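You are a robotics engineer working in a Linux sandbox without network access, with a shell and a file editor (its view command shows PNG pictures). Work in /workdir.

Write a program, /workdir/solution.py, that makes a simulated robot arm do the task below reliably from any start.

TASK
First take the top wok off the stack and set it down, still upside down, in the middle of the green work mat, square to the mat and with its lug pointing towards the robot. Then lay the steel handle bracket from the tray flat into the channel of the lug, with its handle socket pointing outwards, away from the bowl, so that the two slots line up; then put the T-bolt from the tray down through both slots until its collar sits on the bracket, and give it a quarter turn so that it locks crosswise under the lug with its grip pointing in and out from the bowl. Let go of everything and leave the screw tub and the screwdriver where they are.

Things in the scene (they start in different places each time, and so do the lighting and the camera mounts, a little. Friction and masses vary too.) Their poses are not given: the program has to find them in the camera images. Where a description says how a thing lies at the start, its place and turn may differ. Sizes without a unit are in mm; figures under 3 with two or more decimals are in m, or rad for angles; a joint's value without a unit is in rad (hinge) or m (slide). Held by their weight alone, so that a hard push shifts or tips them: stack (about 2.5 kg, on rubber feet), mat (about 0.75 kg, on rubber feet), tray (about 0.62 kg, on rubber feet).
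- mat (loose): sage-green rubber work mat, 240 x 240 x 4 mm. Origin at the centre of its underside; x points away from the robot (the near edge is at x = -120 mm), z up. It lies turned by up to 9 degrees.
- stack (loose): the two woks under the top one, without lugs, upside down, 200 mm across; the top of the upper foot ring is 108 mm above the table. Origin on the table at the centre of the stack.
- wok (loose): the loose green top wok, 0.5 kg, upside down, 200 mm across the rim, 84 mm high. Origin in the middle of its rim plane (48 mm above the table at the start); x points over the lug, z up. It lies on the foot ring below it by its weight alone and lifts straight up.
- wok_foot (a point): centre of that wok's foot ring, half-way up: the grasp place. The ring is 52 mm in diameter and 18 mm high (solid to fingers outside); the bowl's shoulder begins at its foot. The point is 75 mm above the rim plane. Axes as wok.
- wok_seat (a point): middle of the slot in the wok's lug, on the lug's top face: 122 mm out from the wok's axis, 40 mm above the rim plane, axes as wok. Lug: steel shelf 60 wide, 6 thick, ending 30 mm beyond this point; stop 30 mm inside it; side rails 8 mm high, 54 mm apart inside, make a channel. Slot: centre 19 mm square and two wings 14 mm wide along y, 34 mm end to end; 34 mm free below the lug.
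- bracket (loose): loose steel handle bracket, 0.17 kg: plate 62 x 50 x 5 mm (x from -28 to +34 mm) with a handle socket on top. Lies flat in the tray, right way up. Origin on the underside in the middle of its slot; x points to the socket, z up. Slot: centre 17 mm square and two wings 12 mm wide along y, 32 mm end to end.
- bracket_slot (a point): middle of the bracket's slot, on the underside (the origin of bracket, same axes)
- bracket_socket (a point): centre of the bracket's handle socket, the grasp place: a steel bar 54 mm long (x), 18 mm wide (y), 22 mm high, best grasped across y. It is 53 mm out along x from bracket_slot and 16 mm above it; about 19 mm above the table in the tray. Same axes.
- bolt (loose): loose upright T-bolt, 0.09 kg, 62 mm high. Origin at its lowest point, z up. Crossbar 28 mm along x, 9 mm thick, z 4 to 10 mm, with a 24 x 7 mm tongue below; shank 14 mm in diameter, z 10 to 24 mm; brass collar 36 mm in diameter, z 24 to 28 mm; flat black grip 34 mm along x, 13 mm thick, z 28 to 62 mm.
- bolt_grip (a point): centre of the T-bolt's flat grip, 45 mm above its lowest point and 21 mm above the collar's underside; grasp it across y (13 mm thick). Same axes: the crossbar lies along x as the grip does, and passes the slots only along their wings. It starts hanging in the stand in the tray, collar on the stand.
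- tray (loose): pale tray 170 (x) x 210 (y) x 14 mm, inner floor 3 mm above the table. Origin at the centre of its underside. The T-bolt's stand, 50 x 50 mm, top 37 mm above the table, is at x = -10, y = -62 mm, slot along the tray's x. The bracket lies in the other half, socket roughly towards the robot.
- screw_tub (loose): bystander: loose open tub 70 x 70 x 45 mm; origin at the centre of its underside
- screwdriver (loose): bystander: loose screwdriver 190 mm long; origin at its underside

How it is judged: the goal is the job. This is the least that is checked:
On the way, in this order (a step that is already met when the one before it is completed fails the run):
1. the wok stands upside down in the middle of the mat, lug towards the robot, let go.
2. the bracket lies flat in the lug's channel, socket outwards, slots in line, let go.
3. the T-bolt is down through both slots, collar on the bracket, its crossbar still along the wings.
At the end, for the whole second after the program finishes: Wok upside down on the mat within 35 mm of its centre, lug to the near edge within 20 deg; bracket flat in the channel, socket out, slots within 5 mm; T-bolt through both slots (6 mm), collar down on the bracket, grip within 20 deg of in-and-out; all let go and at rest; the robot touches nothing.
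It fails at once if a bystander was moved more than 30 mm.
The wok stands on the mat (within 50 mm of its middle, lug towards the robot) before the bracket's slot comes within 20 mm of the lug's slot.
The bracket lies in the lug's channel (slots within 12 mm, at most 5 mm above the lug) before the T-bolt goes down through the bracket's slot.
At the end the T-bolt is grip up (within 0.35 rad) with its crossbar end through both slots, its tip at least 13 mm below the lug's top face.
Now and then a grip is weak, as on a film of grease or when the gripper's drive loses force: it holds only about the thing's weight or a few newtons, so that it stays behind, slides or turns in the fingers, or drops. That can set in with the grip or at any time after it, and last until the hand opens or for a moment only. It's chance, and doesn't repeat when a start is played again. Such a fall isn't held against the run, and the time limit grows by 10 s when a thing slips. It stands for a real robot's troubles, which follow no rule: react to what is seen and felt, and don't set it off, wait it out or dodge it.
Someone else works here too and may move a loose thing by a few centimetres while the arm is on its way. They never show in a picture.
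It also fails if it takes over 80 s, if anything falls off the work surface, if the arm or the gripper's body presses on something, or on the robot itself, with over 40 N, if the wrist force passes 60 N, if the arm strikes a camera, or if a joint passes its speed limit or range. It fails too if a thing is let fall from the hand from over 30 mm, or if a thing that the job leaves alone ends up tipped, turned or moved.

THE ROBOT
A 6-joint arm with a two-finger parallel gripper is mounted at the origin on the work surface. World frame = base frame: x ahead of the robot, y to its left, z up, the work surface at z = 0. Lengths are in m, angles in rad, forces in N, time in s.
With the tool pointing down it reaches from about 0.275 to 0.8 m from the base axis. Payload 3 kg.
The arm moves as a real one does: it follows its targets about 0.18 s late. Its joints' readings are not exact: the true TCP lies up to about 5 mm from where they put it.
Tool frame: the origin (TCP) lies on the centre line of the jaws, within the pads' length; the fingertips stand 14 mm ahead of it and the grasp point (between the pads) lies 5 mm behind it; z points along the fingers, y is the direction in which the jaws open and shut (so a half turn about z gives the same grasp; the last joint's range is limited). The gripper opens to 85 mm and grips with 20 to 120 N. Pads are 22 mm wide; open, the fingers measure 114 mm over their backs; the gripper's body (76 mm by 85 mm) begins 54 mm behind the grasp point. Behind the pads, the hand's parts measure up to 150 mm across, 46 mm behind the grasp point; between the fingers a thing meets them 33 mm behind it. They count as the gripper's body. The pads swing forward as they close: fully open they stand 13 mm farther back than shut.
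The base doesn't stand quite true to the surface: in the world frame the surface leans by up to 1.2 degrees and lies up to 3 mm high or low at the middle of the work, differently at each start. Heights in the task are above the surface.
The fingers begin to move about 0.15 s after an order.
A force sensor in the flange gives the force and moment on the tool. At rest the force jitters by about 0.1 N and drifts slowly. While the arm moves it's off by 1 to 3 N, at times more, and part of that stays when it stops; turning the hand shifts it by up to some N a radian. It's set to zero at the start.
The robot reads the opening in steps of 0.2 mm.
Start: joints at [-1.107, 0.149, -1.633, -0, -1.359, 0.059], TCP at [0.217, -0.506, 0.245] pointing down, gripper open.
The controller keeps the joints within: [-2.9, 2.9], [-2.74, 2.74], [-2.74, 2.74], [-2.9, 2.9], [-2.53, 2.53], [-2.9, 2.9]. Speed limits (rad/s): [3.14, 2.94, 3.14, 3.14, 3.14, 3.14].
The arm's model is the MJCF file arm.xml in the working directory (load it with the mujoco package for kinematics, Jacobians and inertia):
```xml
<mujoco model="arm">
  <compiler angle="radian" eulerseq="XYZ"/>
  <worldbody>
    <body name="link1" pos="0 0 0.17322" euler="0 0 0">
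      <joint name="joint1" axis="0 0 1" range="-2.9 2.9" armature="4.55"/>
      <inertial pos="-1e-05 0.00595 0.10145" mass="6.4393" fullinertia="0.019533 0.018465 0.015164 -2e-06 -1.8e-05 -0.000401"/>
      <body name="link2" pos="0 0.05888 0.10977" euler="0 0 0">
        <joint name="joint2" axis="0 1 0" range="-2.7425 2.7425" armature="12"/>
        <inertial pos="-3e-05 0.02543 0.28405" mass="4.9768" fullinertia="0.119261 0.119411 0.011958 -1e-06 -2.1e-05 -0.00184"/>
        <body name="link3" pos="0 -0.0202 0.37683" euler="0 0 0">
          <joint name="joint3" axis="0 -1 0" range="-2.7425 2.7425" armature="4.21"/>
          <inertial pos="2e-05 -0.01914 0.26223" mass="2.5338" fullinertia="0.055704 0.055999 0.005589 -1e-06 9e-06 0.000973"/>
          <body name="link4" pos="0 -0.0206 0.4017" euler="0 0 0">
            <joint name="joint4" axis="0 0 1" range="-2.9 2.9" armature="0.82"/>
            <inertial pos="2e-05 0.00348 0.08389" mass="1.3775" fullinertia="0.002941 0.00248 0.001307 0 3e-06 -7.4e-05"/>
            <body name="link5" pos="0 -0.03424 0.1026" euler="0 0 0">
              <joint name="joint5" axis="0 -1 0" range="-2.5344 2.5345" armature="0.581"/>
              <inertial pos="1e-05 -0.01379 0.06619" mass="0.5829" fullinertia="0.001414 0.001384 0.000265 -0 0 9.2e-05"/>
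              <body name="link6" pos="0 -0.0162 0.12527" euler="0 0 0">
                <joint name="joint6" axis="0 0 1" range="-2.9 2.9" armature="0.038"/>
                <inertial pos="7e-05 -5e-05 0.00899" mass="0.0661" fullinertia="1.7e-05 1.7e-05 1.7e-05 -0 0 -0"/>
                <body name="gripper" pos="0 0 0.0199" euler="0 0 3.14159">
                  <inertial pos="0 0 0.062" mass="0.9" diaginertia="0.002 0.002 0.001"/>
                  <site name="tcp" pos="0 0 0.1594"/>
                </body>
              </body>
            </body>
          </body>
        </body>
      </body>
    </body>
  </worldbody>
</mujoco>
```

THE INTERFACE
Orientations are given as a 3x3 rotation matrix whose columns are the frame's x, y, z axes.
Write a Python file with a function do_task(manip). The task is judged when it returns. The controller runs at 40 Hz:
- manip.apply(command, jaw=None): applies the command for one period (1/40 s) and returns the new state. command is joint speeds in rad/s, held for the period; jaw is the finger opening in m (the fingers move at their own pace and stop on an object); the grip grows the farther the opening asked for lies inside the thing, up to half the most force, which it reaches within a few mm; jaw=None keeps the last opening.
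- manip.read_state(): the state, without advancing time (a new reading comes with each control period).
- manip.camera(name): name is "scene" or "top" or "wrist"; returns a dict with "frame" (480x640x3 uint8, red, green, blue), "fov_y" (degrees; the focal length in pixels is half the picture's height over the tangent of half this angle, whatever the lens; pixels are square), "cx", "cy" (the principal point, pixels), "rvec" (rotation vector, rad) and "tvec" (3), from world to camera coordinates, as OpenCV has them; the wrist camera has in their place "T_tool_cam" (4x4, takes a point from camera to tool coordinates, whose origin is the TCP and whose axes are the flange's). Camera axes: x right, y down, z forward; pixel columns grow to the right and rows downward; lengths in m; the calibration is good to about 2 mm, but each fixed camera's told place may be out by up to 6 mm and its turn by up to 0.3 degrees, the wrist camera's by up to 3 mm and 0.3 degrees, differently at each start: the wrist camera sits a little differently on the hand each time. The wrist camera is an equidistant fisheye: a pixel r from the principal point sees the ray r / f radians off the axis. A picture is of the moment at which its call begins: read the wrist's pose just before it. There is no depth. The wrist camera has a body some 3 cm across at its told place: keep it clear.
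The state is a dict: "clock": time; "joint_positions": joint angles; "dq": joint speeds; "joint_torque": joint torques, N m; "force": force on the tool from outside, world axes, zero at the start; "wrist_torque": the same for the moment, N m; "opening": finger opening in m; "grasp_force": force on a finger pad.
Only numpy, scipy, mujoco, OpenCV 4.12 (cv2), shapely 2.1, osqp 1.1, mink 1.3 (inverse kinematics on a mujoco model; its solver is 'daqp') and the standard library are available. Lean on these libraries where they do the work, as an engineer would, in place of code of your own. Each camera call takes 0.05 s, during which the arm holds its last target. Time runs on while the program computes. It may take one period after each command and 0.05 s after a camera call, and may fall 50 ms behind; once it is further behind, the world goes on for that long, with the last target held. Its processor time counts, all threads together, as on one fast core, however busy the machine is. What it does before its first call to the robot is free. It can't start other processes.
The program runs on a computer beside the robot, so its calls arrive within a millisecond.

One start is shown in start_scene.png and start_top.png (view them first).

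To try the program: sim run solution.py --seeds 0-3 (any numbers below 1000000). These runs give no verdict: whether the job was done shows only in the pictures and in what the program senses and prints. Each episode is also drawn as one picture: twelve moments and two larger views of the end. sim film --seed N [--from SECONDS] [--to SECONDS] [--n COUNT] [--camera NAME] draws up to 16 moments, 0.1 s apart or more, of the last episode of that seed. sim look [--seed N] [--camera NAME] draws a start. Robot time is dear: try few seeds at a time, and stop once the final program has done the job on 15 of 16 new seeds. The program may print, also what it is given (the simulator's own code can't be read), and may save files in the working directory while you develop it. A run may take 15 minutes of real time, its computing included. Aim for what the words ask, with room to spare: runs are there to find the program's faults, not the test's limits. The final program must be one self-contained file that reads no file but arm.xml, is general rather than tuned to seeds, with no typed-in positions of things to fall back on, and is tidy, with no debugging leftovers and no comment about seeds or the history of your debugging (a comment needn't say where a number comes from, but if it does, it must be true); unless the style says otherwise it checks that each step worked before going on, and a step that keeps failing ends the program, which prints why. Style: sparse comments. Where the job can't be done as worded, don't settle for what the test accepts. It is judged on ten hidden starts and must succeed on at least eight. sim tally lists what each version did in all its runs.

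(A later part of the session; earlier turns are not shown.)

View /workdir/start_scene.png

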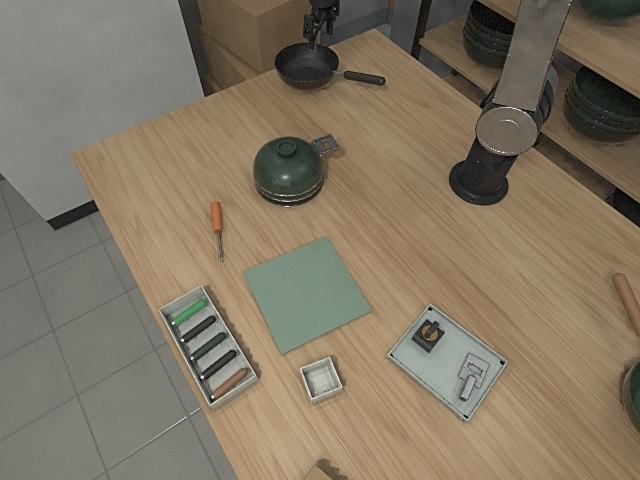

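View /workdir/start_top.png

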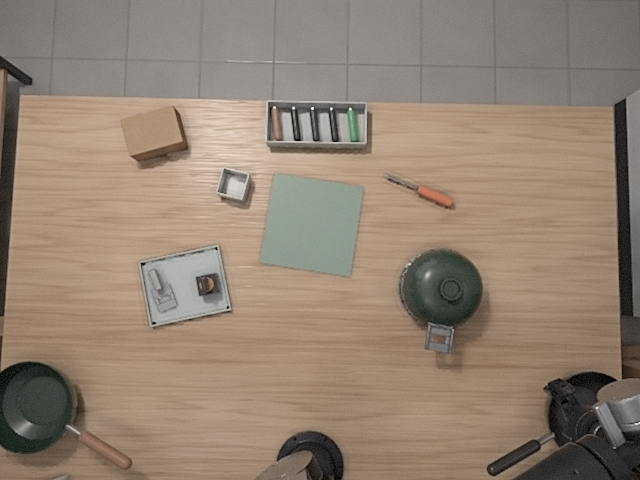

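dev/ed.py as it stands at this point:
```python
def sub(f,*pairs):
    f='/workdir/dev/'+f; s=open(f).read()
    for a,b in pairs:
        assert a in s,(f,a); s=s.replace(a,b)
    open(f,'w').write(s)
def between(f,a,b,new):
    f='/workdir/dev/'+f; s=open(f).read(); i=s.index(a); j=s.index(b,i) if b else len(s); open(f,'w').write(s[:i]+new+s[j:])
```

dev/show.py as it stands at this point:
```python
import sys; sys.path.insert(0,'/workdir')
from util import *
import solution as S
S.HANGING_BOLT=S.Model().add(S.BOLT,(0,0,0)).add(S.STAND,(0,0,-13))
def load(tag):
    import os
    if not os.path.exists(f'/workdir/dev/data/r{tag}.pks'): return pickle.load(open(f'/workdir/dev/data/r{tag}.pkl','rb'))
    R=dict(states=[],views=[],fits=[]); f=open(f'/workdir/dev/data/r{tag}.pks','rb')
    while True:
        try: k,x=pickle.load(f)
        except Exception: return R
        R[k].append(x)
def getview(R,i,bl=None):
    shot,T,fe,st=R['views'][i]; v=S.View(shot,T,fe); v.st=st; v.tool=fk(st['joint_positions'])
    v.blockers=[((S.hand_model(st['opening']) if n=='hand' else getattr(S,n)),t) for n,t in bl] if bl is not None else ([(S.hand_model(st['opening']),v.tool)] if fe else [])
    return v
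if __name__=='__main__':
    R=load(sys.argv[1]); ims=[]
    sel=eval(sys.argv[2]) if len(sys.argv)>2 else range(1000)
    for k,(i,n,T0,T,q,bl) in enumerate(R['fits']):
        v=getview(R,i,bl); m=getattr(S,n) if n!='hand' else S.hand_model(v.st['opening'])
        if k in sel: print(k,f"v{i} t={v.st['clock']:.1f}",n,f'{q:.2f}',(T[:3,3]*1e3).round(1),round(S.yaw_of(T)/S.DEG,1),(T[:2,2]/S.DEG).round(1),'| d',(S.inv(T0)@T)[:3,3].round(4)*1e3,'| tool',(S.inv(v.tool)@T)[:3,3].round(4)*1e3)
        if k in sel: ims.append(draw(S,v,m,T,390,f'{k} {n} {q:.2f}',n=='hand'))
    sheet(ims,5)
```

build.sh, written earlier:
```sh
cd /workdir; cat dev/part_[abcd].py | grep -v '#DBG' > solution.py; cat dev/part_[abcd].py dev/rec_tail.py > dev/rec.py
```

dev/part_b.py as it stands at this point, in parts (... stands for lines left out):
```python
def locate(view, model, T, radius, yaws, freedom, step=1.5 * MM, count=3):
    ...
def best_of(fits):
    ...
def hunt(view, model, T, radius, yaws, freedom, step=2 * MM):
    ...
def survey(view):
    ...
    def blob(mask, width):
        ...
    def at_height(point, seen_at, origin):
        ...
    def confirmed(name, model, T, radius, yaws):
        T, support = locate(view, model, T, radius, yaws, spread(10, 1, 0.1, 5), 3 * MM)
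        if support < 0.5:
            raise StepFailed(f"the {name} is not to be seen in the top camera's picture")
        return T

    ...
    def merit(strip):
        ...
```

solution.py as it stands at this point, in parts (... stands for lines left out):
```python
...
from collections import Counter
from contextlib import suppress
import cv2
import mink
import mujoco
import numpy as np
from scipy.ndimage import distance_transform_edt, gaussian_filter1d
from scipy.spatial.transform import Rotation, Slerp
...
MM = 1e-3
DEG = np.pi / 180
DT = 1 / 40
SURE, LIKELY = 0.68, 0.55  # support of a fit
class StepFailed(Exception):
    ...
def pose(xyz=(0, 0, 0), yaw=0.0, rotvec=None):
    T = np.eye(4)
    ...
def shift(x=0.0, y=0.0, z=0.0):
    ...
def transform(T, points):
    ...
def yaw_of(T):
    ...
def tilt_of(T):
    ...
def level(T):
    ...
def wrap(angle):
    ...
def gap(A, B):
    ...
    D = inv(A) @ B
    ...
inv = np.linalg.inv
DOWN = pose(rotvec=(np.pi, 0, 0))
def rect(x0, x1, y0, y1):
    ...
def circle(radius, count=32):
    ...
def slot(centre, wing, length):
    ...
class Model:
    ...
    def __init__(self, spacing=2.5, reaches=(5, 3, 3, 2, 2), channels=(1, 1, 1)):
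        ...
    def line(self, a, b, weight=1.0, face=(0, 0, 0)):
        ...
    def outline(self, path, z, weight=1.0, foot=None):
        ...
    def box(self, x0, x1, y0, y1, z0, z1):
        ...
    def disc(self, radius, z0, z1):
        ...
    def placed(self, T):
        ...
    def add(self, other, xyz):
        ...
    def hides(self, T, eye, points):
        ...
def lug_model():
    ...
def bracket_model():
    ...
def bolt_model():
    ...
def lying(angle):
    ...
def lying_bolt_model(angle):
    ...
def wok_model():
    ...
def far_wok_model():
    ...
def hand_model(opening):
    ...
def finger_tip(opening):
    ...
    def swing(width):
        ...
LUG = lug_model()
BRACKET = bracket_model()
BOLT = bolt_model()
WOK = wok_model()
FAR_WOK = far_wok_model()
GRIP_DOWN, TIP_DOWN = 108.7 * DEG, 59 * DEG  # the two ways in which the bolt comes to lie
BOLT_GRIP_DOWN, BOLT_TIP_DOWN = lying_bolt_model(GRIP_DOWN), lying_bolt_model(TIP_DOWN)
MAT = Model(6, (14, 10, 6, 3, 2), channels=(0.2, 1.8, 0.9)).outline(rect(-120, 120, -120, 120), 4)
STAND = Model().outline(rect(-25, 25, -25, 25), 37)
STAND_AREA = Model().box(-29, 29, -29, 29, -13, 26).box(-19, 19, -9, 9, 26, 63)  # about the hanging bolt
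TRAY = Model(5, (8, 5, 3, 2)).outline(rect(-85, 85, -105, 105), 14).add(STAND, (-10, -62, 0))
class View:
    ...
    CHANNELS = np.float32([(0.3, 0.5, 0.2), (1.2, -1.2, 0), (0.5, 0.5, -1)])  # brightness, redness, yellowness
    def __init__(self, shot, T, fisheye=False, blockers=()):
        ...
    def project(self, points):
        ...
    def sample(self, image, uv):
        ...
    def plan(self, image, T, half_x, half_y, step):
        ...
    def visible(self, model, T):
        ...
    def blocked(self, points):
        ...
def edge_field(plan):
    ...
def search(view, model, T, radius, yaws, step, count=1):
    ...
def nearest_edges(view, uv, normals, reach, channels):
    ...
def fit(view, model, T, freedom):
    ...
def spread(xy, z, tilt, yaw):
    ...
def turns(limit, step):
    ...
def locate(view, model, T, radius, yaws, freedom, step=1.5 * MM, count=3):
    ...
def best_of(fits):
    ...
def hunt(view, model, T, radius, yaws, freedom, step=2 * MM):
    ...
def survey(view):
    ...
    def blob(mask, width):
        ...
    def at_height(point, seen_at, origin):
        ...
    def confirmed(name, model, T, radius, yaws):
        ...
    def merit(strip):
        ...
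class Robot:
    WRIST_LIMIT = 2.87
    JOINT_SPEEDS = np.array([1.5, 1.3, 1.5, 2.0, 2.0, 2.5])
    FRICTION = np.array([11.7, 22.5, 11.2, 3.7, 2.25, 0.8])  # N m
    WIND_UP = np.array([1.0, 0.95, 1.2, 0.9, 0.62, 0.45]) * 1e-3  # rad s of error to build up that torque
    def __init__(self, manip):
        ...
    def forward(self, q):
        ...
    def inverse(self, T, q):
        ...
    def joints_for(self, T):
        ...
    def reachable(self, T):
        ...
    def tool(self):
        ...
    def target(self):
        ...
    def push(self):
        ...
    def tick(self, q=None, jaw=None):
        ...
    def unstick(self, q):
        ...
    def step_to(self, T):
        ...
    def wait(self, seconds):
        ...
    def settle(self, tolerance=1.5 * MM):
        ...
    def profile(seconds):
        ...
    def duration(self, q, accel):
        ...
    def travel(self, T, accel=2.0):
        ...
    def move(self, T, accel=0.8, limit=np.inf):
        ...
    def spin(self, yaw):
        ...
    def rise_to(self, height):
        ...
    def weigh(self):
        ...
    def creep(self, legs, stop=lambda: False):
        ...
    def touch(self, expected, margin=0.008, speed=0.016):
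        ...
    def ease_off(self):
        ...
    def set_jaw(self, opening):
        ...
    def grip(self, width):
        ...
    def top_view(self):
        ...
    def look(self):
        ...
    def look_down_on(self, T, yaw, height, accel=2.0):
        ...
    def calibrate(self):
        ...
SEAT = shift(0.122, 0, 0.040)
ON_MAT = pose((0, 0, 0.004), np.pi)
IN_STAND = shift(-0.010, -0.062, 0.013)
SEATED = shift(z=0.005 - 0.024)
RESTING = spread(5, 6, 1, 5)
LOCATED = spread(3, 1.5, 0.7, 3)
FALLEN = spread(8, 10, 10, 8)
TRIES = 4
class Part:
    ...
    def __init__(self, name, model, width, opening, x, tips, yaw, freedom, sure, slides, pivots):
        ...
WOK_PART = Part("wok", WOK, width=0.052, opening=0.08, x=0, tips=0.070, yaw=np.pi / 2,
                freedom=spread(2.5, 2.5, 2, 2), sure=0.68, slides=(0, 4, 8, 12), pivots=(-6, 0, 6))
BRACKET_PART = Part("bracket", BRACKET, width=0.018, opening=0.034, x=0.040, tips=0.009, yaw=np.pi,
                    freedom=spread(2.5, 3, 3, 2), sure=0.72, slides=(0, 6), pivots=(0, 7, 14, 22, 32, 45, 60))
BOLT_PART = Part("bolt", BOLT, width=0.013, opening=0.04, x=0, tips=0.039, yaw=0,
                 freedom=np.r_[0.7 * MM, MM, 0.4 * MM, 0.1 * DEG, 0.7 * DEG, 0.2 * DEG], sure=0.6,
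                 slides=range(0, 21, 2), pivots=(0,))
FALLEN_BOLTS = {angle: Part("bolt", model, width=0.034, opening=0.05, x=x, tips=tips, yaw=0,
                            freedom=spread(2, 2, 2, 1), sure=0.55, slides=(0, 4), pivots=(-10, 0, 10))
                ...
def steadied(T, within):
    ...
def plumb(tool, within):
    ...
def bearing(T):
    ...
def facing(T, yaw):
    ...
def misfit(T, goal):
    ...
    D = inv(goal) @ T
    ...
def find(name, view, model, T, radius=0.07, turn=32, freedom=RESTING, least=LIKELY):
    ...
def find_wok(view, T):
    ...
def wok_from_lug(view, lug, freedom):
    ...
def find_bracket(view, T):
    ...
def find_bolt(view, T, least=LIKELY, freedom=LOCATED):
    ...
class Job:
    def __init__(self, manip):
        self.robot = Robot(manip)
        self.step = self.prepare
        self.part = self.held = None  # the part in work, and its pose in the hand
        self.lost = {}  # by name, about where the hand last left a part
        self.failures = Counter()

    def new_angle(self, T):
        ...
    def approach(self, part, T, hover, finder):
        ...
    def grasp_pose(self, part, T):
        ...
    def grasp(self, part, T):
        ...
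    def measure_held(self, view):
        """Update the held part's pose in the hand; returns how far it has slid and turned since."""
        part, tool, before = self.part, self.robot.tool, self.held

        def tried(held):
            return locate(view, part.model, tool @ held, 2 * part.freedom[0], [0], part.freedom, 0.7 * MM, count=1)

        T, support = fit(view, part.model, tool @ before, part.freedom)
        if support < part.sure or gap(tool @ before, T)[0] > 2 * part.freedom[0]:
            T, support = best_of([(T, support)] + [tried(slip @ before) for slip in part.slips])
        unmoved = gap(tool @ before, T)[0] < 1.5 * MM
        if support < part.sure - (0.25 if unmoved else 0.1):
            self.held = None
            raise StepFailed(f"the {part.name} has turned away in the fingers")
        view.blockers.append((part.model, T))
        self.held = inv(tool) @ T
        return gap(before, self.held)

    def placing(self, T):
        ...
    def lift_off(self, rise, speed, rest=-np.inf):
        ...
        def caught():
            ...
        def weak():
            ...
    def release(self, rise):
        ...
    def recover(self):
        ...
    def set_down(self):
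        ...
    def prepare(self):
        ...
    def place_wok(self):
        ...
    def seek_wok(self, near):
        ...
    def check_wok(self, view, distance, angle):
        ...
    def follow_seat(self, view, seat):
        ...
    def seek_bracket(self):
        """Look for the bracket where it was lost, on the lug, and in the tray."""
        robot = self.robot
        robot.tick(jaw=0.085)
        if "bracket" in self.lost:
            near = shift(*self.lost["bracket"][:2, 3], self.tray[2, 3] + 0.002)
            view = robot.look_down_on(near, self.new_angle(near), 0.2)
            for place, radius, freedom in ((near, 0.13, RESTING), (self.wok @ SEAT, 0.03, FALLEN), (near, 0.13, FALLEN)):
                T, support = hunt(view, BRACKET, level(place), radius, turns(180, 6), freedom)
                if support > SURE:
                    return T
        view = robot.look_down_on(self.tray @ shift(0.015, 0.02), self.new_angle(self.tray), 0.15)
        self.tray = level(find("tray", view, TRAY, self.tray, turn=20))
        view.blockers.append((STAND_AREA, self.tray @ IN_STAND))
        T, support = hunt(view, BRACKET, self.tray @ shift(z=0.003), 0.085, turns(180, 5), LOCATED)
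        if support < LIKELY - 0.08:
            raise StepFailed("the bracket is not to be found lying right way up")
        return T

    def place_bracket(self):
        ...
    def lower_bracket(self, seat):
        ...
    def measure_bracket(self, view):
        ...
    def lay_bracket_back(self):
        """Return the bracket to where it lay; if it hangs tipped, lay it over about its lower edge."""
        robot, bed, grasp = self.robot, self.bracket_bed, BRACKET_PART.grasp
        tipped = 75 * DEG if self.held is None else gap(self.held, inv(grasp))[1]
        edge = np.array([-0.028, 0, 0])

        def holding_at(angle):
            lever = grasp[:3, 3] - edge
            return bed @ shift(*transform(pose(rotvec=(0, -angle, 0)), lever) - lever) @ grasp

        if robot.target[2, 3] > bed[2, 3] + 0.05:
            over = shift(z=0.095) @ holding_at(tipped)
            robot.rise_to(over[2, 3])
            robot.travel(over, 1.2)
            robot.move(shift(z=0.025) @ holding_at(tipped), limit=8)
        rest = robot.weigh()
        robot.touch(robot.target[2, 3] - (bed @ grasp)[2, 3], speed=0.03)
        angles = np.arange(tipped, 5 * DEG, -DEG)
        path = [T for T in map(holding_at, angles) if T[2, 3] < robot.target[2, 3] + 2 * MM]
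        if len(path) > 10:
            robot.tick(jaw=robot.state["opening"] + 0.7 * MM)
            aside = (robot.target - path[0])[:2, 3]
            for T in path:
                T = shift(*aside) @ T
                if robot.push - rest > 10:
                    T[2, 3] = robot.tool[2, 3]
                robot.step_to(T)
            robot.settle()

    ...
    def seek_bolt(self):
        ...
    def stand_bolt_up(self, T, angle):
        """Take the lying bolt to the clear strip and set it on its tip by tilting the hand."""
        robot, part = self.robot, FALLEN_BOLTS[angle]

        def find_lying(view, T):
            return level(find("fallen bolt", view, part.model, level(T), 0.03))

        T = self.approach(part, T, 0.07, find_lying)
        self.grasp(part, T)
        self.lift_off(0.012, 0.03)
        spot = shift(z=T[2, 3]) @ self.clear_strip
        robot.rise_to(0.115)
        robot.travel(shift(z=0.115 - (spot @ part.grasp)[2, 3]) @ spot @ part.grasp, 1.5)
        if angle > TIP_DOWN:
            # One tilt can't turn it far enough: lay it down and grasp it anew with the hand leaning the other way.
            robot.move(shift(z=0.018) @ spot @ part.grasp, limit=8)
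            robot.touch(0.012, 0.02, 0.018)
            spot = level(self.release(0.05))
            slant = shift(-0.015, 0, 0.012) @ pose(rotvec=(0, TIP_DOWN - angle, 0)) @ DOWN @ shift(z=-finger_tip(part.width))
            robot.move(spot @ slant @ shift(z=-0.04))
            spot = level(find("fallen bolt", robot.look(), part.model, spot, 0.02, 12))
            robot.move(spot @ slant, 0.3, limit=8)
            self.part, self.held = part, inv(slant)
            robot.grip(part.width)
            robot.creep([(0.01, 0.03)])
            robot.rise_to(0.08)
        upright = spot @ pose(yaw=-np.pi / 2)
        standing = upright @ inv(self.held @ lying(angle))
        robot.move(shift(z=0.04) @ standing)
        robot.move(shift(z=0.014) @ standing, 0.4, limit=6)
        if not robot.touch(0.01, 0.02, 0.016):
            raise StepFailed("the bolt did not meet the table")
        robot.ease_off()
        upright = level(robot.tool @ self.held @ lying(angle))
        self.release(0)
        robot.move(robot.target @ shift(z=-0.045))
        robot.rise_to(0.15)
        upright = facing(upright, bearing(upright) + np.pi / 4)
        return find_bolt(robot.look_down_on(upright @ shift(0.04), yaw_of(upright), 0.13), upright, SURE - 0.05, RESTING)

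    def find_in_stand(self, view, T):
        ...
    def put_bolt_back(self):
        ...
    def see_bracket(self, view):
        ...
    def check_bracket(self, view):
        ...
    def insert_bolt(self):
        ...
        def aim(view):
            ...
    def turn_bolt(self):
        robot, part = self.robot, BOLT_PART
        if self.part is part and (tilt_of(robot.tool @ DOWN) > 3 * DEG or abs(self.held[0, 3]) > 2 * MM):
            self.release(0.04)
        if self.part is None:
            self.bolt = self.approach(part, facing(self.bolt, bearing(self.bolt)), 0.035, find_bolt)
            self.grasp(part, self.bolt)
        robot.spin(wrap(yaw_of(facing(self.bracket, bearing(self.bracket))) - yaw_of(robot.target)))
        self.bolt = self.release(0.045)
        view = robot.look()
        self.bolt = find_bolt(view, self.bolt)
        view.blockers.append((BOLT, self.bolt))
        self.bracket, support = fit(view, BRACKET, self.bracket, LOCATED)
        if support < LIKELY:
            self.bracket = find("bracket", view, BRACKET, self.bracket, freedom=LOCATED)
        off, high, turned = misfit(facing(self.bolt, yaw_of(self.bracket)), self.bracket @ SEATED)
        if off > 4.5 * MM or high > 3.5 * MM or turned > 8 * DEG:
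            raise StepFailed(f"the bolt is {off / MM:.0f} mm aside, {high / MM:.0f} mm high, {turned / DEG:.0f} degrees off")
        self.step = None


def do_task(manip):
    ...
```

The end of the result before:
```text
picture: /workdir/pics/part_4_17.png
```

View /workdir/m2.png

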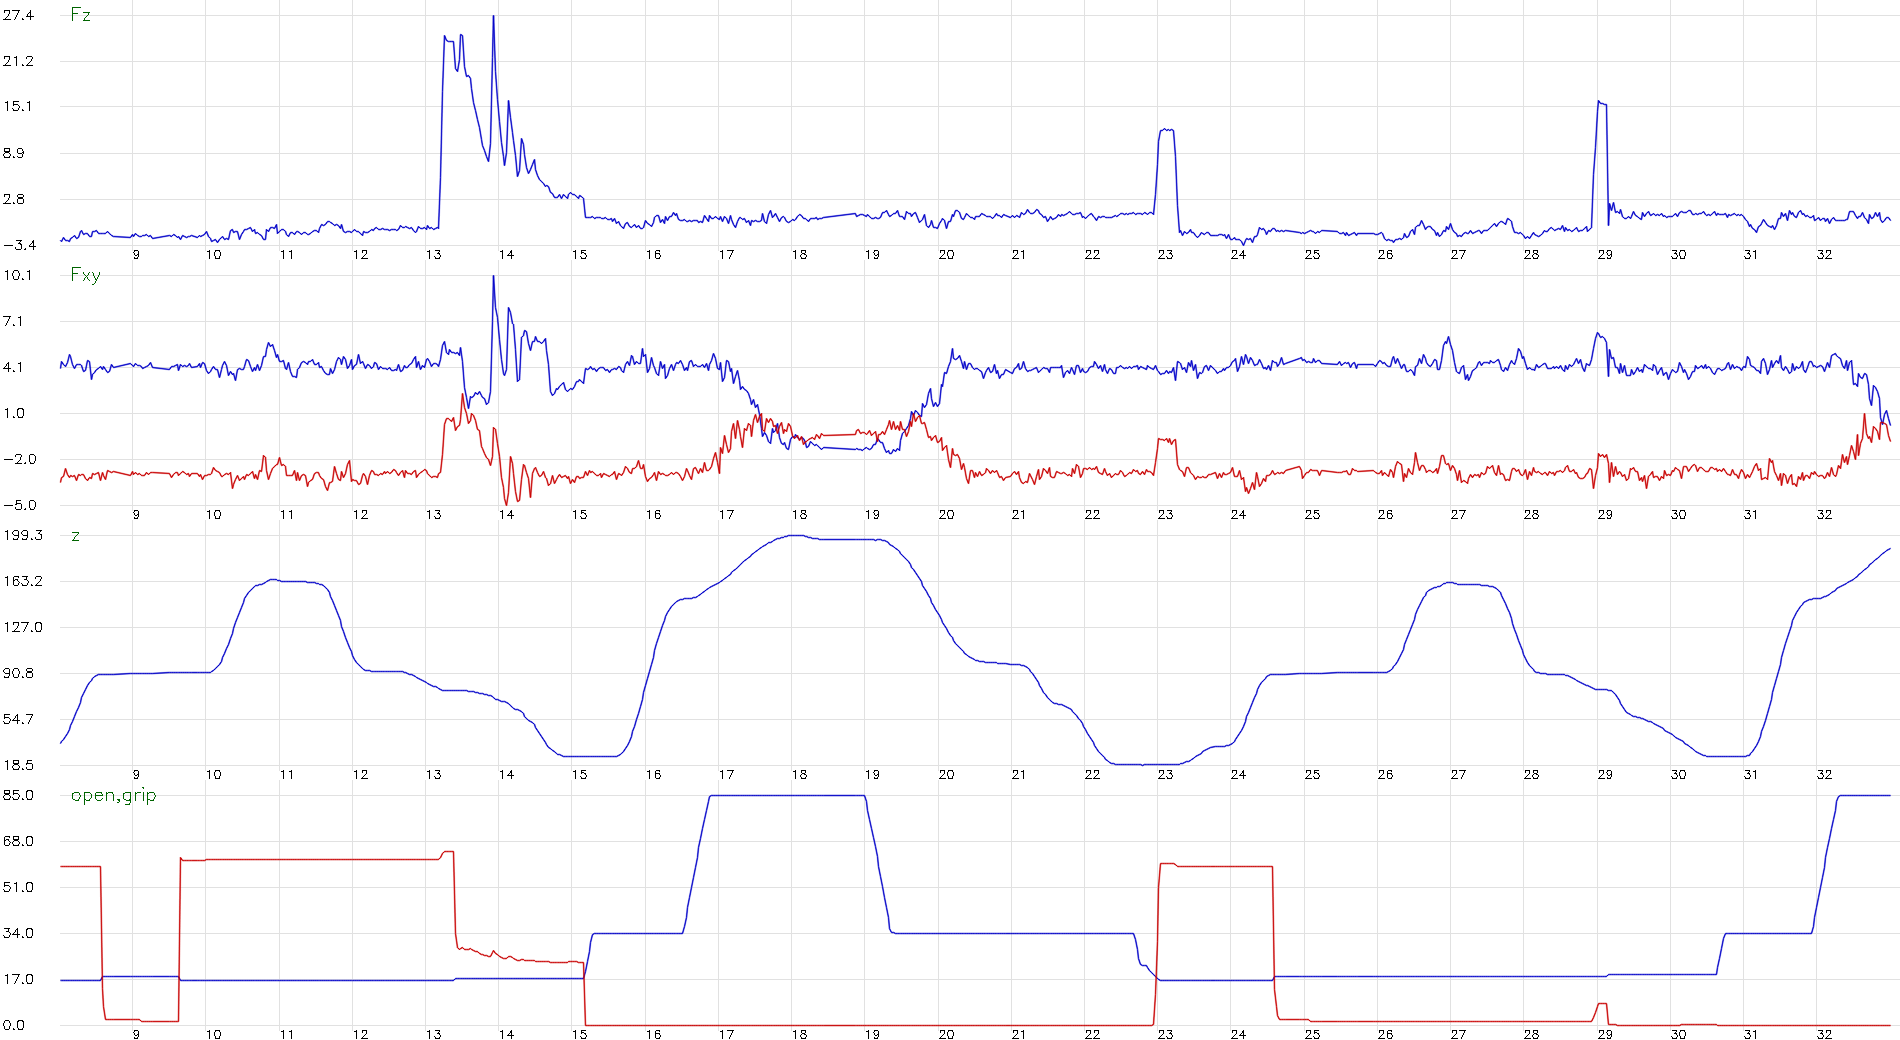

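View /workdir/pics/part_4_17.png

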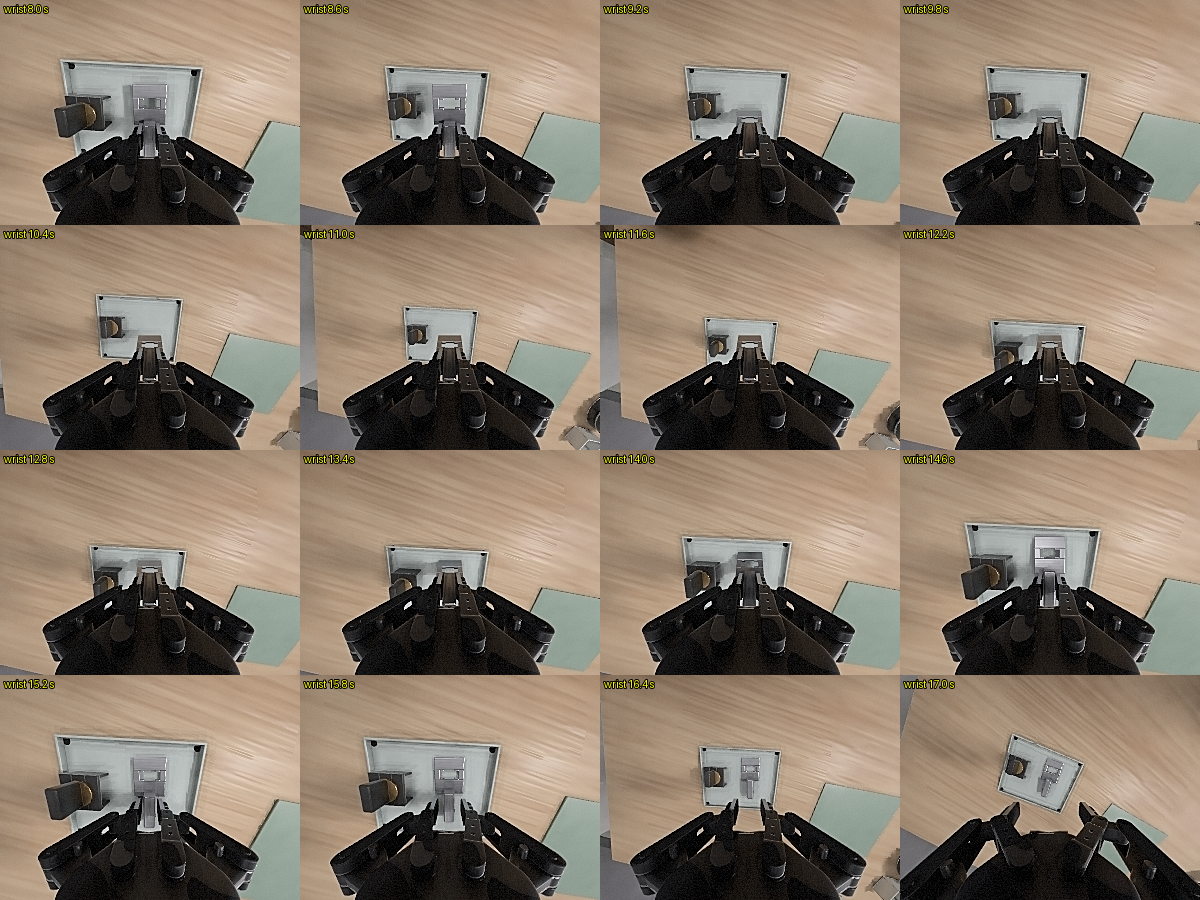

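```bash
cd /workdir/dev && python - <<'E'
from ed import *
sub('part_d.py',
("""            robot.tick(jaw=robot.state["opening"] + 0.7 * MM)
""","""            if robot.state["grasp_force"] > 45:
                robot.tick(jaw=robot.state["opening"] + 0.7 * MM)
"""),
("robot.touch(robot.target[2, 3] - (bed @ grasp)[2, 3], speed=0.03)","robot.touch(robot.target[2, 3] - (bed @ grasp)[2, 3], speed=0.02)"),
("""            T, support = best_of([(T, support)] + [tried(slip @ before) for slip in part.slips])
""","""            slipped = best_of([tried(slip @ before) for slip in part.slips])
            if slipped[1] > support + 0.04:
                T, support = slipped
"""),
("""            for place, radius, freedom in ((near, 0.13, RESTING), (self.wok @ SEAT, 0.03, FALLEN), (near, 0.13, FALLEN)):
""","""            places = (near, 0.13, RESTING), (self.wok @ SEAT, 0.03, FALLEN), (near, 0.13, FALLEN)
            for place, radius, freedom in places:
"""),
("""            slant = shift(-0.015, 0, 0.012) @ pose(rotvec=(0, TIP_DOWN - angle, 0)) @ DOWN @ shift(z=-finger_tip(part.width))
""","""            tips = pose((-0.015, 0, 0.012), rotvec=(0, TIP_DOWN - angle, 0)) @ DOWN
            slant = tips @ shift(z=-finger_tip(part.width))
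"""),
("""        return find_bolt(robot.look_down_on(upright @ shift(0.04), yaw_of(upright), 0.13), upright, SURE - 0.05, RESTING)
""","""        view = robot.look_down_on(upright @ shift(0.04), yaw_of(upright), 0.13)
        return find_bolt(view, upright, SURE - 0.05, RESTING)
"""),
("""raise StepFailed(f"the bolt is {off / MM:.0f} mm aside, {high / MM:.0f} mm high, {turned / DEG:.0f} degrees off")""",
 """raise StepFailed(f"the bolt is {off / MM:.0f} mm aside, {high / MM:.0f} mm high "
                             f"and {turned / DEG:.0f} degrees off")"""),
("""        self.part = self.held = None  # the part in work, and its pose in the hand
""","""        self.wok = self.mat = self.tray = self.bracket = self.bolt = None  # poses as last seen
        self.bracket_bed = self.bolt_bed = self.clear_strip = None  # where things can be put down
        self.seat_from_bracket = np.eye(4)
        self.part = self.held = None  # the part in work, and its pose in the hand
"""))
E
cd .. && sh dev/build.sh && awk 'length>120{print FILENAME": "FNR": "length}' solution.py; python -m pyflakes solution.py 2>&1 | head; python - <<'E'
import ast,re
src=open('/workdir/solution.py').read(); t=ast.parse(src)
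names=set()
for n in ast.walk(t):
    if isinstance(n,(ast.FunctionDef,ast.ClassDef)): names.add(n.name)
    if isinstance(n,ast.Name) and isinstance(n.ctx,ast.Store): names.add(n.id)
    if isinstance(n,ast.Attribute) and isinstance(n.ctx,ast.Store): names.add(n.attr)
    if isinstance(n,ast.alias): names.add(n.asname or n.name)
    if isinstance(n,ast.arg): names.add(n.arg)
print([n for n in names if len(re.findall(r'\b'+re.escape(n)+r'\b',src))<2])
E
grep -n -B3 -A1 "^# -----" solution.py | head -60; grep -n "print" solution.py
```

```text
['do_task']
24-    """A try at a step went wrong; the step may be tried again."""
25-
26-
27:# ---------------------------------------------------------------- poses
28-
--
67-DOWN = pose(rotvec=(np.pi, 0, 0))
68-
69-
70:# ---------------------------------------------------------------- edge models (sizes in mm)
71-
--
230-TRAY = Model(5, (8, 5, 3, 2)).outline(rect(-85, 85, -105, 105), 14).add(STAND, (-10, -62, 0))
231-
232-
233:# ---------------------------------------------------------------- vision
234-
--
448-    return wok, mat, tray, max(strips, key=merit)
449-
450-
451:# ---------------------------------------------------------------- the robot
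452-
--
678-        self.camera_offset = (inv(seen) @ view.T)[0, 3]
679-
680-
681:# ---------------------------------------------------------------- the job
682-
1208:            print(f"{job.robot.state['clock']:.1f} s, {name}: done")
1211:            print(f"{job.robot.state['clock']:.1f} s, {name}: {failure}")
1217:                    print(f"  while getting clear: {trouble}")
1219:                print(f"giving up: {name} keeps failing")
```

```bash
cd /workdir/dev && ls; ls ../pics | head -80; grep -l survey *.py
```

```text
build.sh
data
drop.py
e1.py
e2.py
e3.py
e4.py
e5.py
ed.py
mk_drop.sh
mk_e4.sh
mk_e5.sh
part_a.py
part_b.py
part_c.py
part_d.py
plot.py
rec.py
rec_tail.py
show.py
sid.py
sid2.py
sid3.py
sid4.py
sid5.py
t1.py
t2.py
t3.py
t4.py
t5.py
t6.py
t7.py
t8.py
t9.py
t_br.py
t_br2.py
util.py
film_11_3.png
film_11_4.png
film_11_5.png
film_15_6.png
film_15_7.png
film_15_8.png
film_15_9.png
film_17_10.png
film_17_11.png
film_18_12.png
film_19_9.png
film_1_1.png
film_20_13.png
film_21_14.png
film_22_14.png
film_23_15.png
film_24_16.png
film_25_17.png
film_2_1.png
film_3_2.png
film_5_2.png
film_5_3.png
film_6_4.png
film_8_2.png
film_8_3.png
look_1.png
look_10.png
look_11.png
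look_12.png
look_13.png
look_14.png
look_15.png
look_16.png
look_17.png
look_18.png
look_19.png
look_2.png
look_3.png
look_4.png
look_5.png
look_6.png
look_7.png
look_8.png
look_9.png
part_0_1.png
part_1_4.png
part_2_9.png
part_3_15.png
part_4_17.png
drop.py
e2.py
e3.py
e4.py
e5.py
part_b.py
part_d.py
rec.py
t3.py
t9.py
```

```bash
cd /workdir/dev && cat t9.py util.py; cd ..; sim look --seed 20 --camera top
```

```text
from show import *
ims=[]
for tag in ('0275','3693'):
    R=load(tag); v=getview(R,0); print(ps(S,S.survey(v)[3]))
    for i in (-3,-2):
        v=getview(R,i)
        for n in ('BOLT','BOLT_GRIP_DOWN','BOLT_TIP_DOWN'):
            t=time.time(); T,q=S.locate(v,getattr(S,n),S.shift(.37,-.01,-.003),.12,S.turns(180,8),S.RESTING,.002,4); print(n,round(q,2),ps(S,T),round(time.time()-t,2))
            if n!='BOLT': ims.append(draw(S,v,getattr(S,n),T,400))
sheet(ims,4)
for tag in ('7045','7645','4248','0659','1859','6229','7814','6807'):
    w,m,t,s=S.survey(getview(load(tag),0)); print(w[:2,3],m[:2,3],t[:2,3],s[:2,3])
import sys,pickle,cv2,numpy as np,mujoco,time
np.set_printoptions(precision=4,suppress=True,linewidth=170)
_m=mujoco.MjModel.from_xml_path('/workdir/arm.xml'); _d=mujoco.MjData(_m)
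def fk(q):
    _d.qpos[:]=q; mujoco.mj_kinematics(_m,_d); T=np.eye(4); T[:3,3]=_d.site_xpos[0]; T[:3,:3]=_d.site_xmat[0].reshape(3,3); return T
def mkview(S,n,s,c,corr=np.eye(4)):
    if n=='wrist':
        T=fk(s['joint_positions']); v=S.View(c,T@corr@np.array(c['T_tool_cam']),True,[(S.hand_model(s['opening']),T)]); v.tool=T; return v
    return S.View(c,S.inv(S.pose(c['tvec'],rotvec=c['rvec'])))
def draw(S,v,model,T,size=480,txt='',allp=False,pad=15):
    seen=v.visible(model,T)|allp; P=S.transform(T,model.points); uv=v.project(P)
    u=uv[seen] if seen.sum()>2 else uv
    c=(u.min(0)+u.max(0))/2; h=min((u.max(0)-u.min(0)).max()/2+pad,330); k=size/(2*h)
    M=np.array([[k,0,size/2-k*c[0]],[0,k,size/2-k*c[1]]]); im=cv2.warpAffine(np.ascontiguousarray(v.rgb[...,::-1]),M,(size,size),flags=cv2.INTER_CUBIC)
    for p,f in zip(uv[seen],model.faces[seen]): cv2.circle(im,tuple(int(x) for x in ((p-c)*k+size/2)*16),16,(255,255,0) if f.any() else (0,0,255),-1,cv2.LINE_AA,4)
    cv2.putText(im,txt,(4,16),0,.5,(0,0,0),3);cv2.putText(im,txt,(4,16),0,.5,(0,255,255),1); return im
def sheet(ims,n,f='/workdir/m.png'):
    ims=list(ims)
    while len(ims)%n: ims.append(np.zeros_like(ims[0]))
    cv2.imwrite(f,np.vstack([np.hstack(ims[i:i+n]) for i in range(0,len(ims),n)]))
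def ps(S,T): return f"{T[:3,3]*1e3} yaw {S.yaw_of(T)/S.DEG:.1f} n {T[:2,2]/S.DEG}"
picture: /workdir/pics/look_20.png
```

```bash
cd /workdir; for s in $(seq 21 45); do sim look --seed $s --camera top >/dev/null; done; cd dev; cat > t10.py <<'E'
from show import *
import cv2
R=load('0444'); shot,T,fe,st=R['views'][0]; ims=[]
for s in range(20,46):
    im=cv2.imread(f'../pics/look_{s}.png')
    if im.shape[:2]!=(480,640): print(im.shape); im=cv2.resize(im,(640,480),interpolation=cv2.INTER_AREA)
    v=S.View(dict(shot,frame=np.ascontiguousarray(im[...,::-1])),T)
    sup=[]; l0=S.locate
    def loc(*a,**k):
        r=l0(*a,**k); sup.append(round(r[1],2)); return r
    S.locate=loc
    try:
        w,m,t,c=S.survey(v)
        for mod,P in((S.FAR_WOK,w),(S.MAT,m),(S.TRAY,t)):
            for p in v.project(S.transform(P,mod.points)): cv2.circle(im,tuple(int(x) for x in p),1,(0,0,255),-1)
        print(s,sup,[(P[:2,3].round(2).tolist(),round(S.yaw_of(P)/S.DEG)) for P in (w,m,t)])
    except S.StepFailed as e: print(s,sup,e)
    S.locate=l0
    im=im[90:350,70:570].copy(); cv2.putText(im,str(s),(4,16),0,.6,(0,255,255),2); ims.append(im)
sheet(ims,4)
E
python t10.py
```

View /workdir/m.png

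```text
20 [np.float64(0.88), np.float64(0.84), np.float64(0.7)] [([0.55, -0.38], 179), ([0.61, 0.05], 5), ([0.39, 0.4], 4)]
21 [np.float64(0.88), np.float64(0.84), np.float64(0.69)] [([0.5, 0.28], 172), ([0.63, -0.01], -2), ([0.42, -0.26], -29)]
22 [np.float64(0.9), np.float64(0.67), np.float64(0.59)] [([0.49, -0.29], -170), ([0.53, 0.01], 5), ([0.56, 0.34], 19)]
23 [np.float64(0.89), np.float64(0.84), np.float64(0.74)] [([0.56, 0.3], 143), ([0.61, -0.1], 8), ([0.41, -0.39], -9)]
24 [np.float64(0.89), np.float64(0.75), np.float64(0.65)] [([0.47, -0.41], -165), ([0.51, -0.11], -8), ([0.53, 0.24], -25)]
25 [np.float64(0.85), np.float64(0.77), np.float64(0.57)] [([0.48, 0.35], 169), ([0.58, 0.09], 3), ([0.39, -0.32], -11)]
26 [np.float64(0.86), np.float64(0.79), np.float64(0.63)] [([0.51, 0.28], -156), ([0.55, -0.11], 8), ([0.46, -0.38], -2)]
27 [np.float64(0.89), np.float64(0.83), np.float64(0.77)] [([0.48, -0.31], -178), ([0.61, 0.03], 5), ([0.4, 0.32], 13)]
28 [np.float64(0.88), np.float64(0.85), np.float64(0.69)] [([0.56, 0.2], 161), ([0.53, -0.03], -6), ([0.54, -0.32], 21)]
29 [np.float64(0.91), np.float64(0.74), np.float64(0.75)] [([0.46, 0.23], -180), ([0.49, -0.03], 7), ([0.41, -0.38], -21)]
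30 [np.float64(0.89), np.float64(0.8), np.float64(0.75)] [([0.54, 0.23], -163), ([0.59, -0.0], 2), ([0.59, -0.27], 9)]
31 [np.float64(0.87), np.float64(0.83), np.float64(0.69)] [([0.5, -0.38], -174), ([0.63, -0.09], 3), ([0.47, 0.2], 5)]
32 [np.float64(0.89), np.float64(0.76), np.float64(0.63)] [([0.55, -0.37], 176), ([0.58, -0.03], 8), ([0.47, 0.23], -3)]
33 [np.float64(0.87), np.float64(0.83), np.float64(0.6)] [([0.56, -0.34], 153), ([0.56, -0.09], 7), ([0.55, 0.23], 14)]
34 [np.float64(0.87), np.float64(0.66), np.float64(0.59)] [([0.44, 0.42], -166), ([0.49, 0.07], -4), ([0.49, -0.2], 16)]
35 [np.float64(0.84), np.float64(0.84), np.float64(0.59)] [([0.54, -0.43], -137), ([0.56, -0.1], 8), ([0.46, 0.21], 9)]
36 [np.float64(0.86), np.float64(0.7), np.float64(0.71)] [([0.41, 0.31], 179), ([0.61, 0.05], 2), ([0.41, -0.36], 3)]
37 [np.float64(0.88), np.float64(0.75), np.float64(0.65)] [([0.48, -0.47], -172), ([0.5, -0.06], 7), ([0.44, 0.36], -15)]
38 [np.float64(0.9), np.float64(0.83), np.float64(0.68)] [([0.48, 0.39], -168), ([0.58, -0.05], -6), ([0.49, -0.35], 17)]
39 [np.float64(0.88), np.float64(0.9), np.float64(0.63)] [([0.55, -0.36], 164), ([0.55, 0.04], 7), ([0.5, 0.33], -24)]
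40 [np.float64(0.87), np.float64(0.75), np.float64(0.57)] [([0.54, -0.41], 160), ([0.6, -0.09], 0), ([0.43, 0.25], -22)]
41 [np.float64(0.86), np.float64(0.72), np.float64(0.72)] [([0.47, 0.28], -166), ([0.65, -0.09], 9), ([0.56, -0.42], -4)]
42 [np.float64(0.87), np.float64(0.79), np.float64(0.69)] [([0.55, 0.31], -166), ([0.66, 0.02], 5), ([0.5, -0.33], 21)]
43 [np.float64(0.9), np.float64(0.63), np.float64(0.65)] [([0.51, 0.2], -167), ([0.6, -0.05], 9), ([0.58, -0.39], -25)]
44 [np.float64(0.9), np.float64(0.85), np.float64(0.65)] [([0.38, 0.36], -140), ([0.61, 0.03], -2), ([0.47, -0.26], -5)]
45 [np.float64(0.9), np.float64(0.81), np.float64(0.72)] [([0.48, 0.23], -156), ([0.56, -0.03], 5), ([0.42, -0.46], 11)]
```

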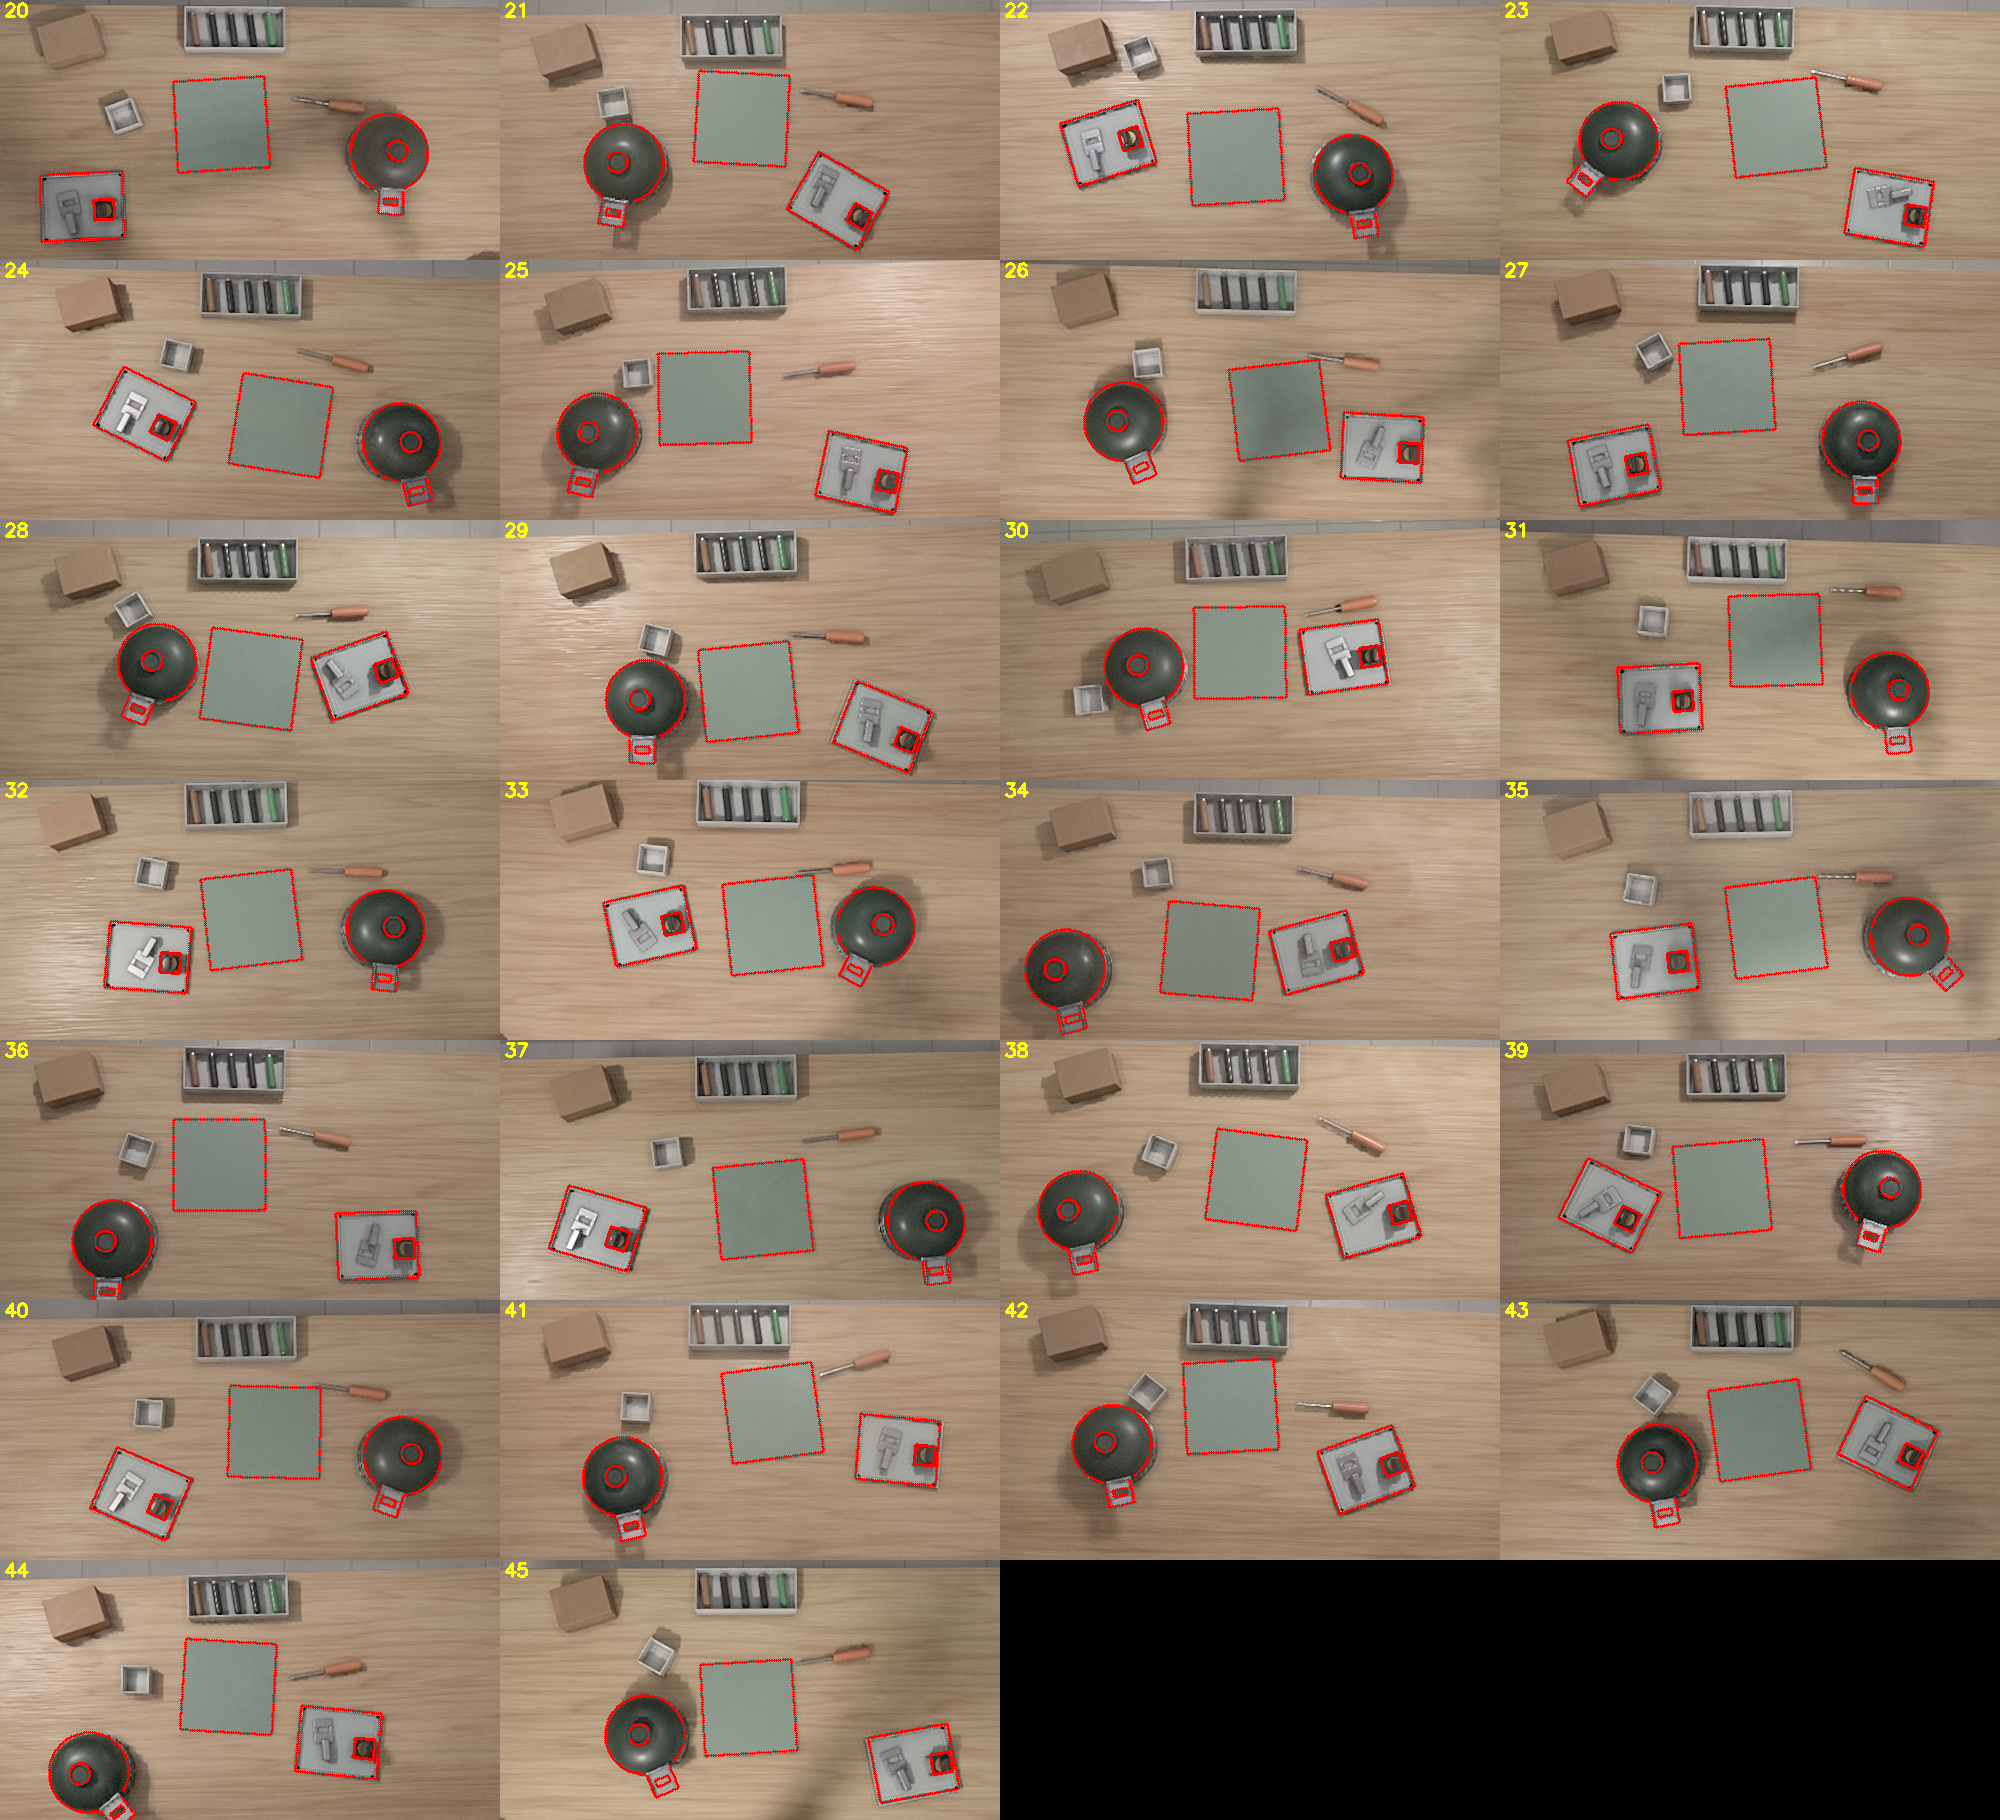

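```bash
cd /workdir/dev && python - <<'E'
from ed import *
sub('part_b.py',("        if support < 0.5:\n","        if support < 0.4:\n"))
E
cd .. && sh dev/build.sh && for s in 23 43 28; do sim run dev/rec.py --seeds $s 2>&1 | tail -30; done
```

```text
seed 23: ran (44.38 s, 1.97 s of it while the program computed)
  peaks (forces smoothed over 0.04 s; joint_speed as a share of its limit): {'wrist_N': 21.12, 'joint_speed': 0.75}; upsets: ['mat was moved 27 mm at 2.6 s']
  printed:
    rec 4355
    1.3 s, prepare: done
    wok on mat 0.6 0.2
    13.6 s, place_wok: done
    lug at hover [0.67 0.15 0.31] 0.73
    bracket at touch True [-0.3   0.21  0.28]
    bracket in seat [-0.24  0.39  0.28] 0.2
    28.3 s, place_bracket: done
    bolt aim [-0.68 -0.29 -0.18] held [ 0.25  0.14 53.34] 0.7
    bolt at touch True [ 0.49 -0.16 -1.81]
    40.3 s, insert_bolt: done
    bolt final [ 1.04 -3.18  0.55]
    43.0 s, turn_bolt: done
seed 23 drawn, picture: /workdir/pics/film_26_23.png
1 run
seed 43: ran (49.48 s, 1.2 s of it while the program computed)
  peaks (forces smoothed over 0.04 s; joint_speed as a share of its limit): {'wrist_N': 26.19, 'joint_speed': 0.76}
  printed:
    rec 1798
    1.0 s, prepare: done
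    wok on mat 1.2 0.3
    12.5 s, place_wok: done
    lug at hover [1.02 0.68 0.  ] 0.72
    bracket at touch True [0.09 0.54 0.76]
    bracket in seat [0.04 0.54 0.51] 0.5
    27.9 s, place_bracket: done
    32.3 s, insert_bolt: the grip on the bolt is weak
    bolt aim [-0.69 -0.4  -0.23] held [ 0.24  0.2  53.29] 0.5
    bolt at touch True [ 0.53 -0.06 -0.71]
    45.4 s, insert_bolt: done
    bolt final [ 0.89 -1.74  0.53]
    48.1 s, turn_bolt: done
seed 43 drawn, picture: /workdir/pics/film_27_43.png
1 run
seed 28: ran (43.28 s, 1.33 s of it while the program computed)
  peaks (forces smoothed over 0.04 s; joint_speed as a share of its limit): {'wrist_N': 19.23, 'joint_speed': 0.75}
  printed:
    rec 8798
    1.1 s, prepare: done
    wok on mat 0.8 0.1
    12.8 s, place_wok: done
    lug at hover [1.01 0.29 0.19] 0.73
    bracket at touch True [-0.04  0.02  0.79]
    bracket in seat [-0.23 -0.04  0.06] 0.2
    27.2 s, place_bracket: done
    bolt aim [-0.47 -0.41  0.3 ] held [ 0.67  0.25 53.29] 0.2
    bolt at touch True [ 0.51 -0.27 -0.79]
    39.2 s, insert_bolt: done
    bolt final [ 0.9  -1.14  0.57]
    41.9 s, turn_bolt: done
seed 28 drawn, picture: /workdir/pics/film_28_28.png
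1 run
```

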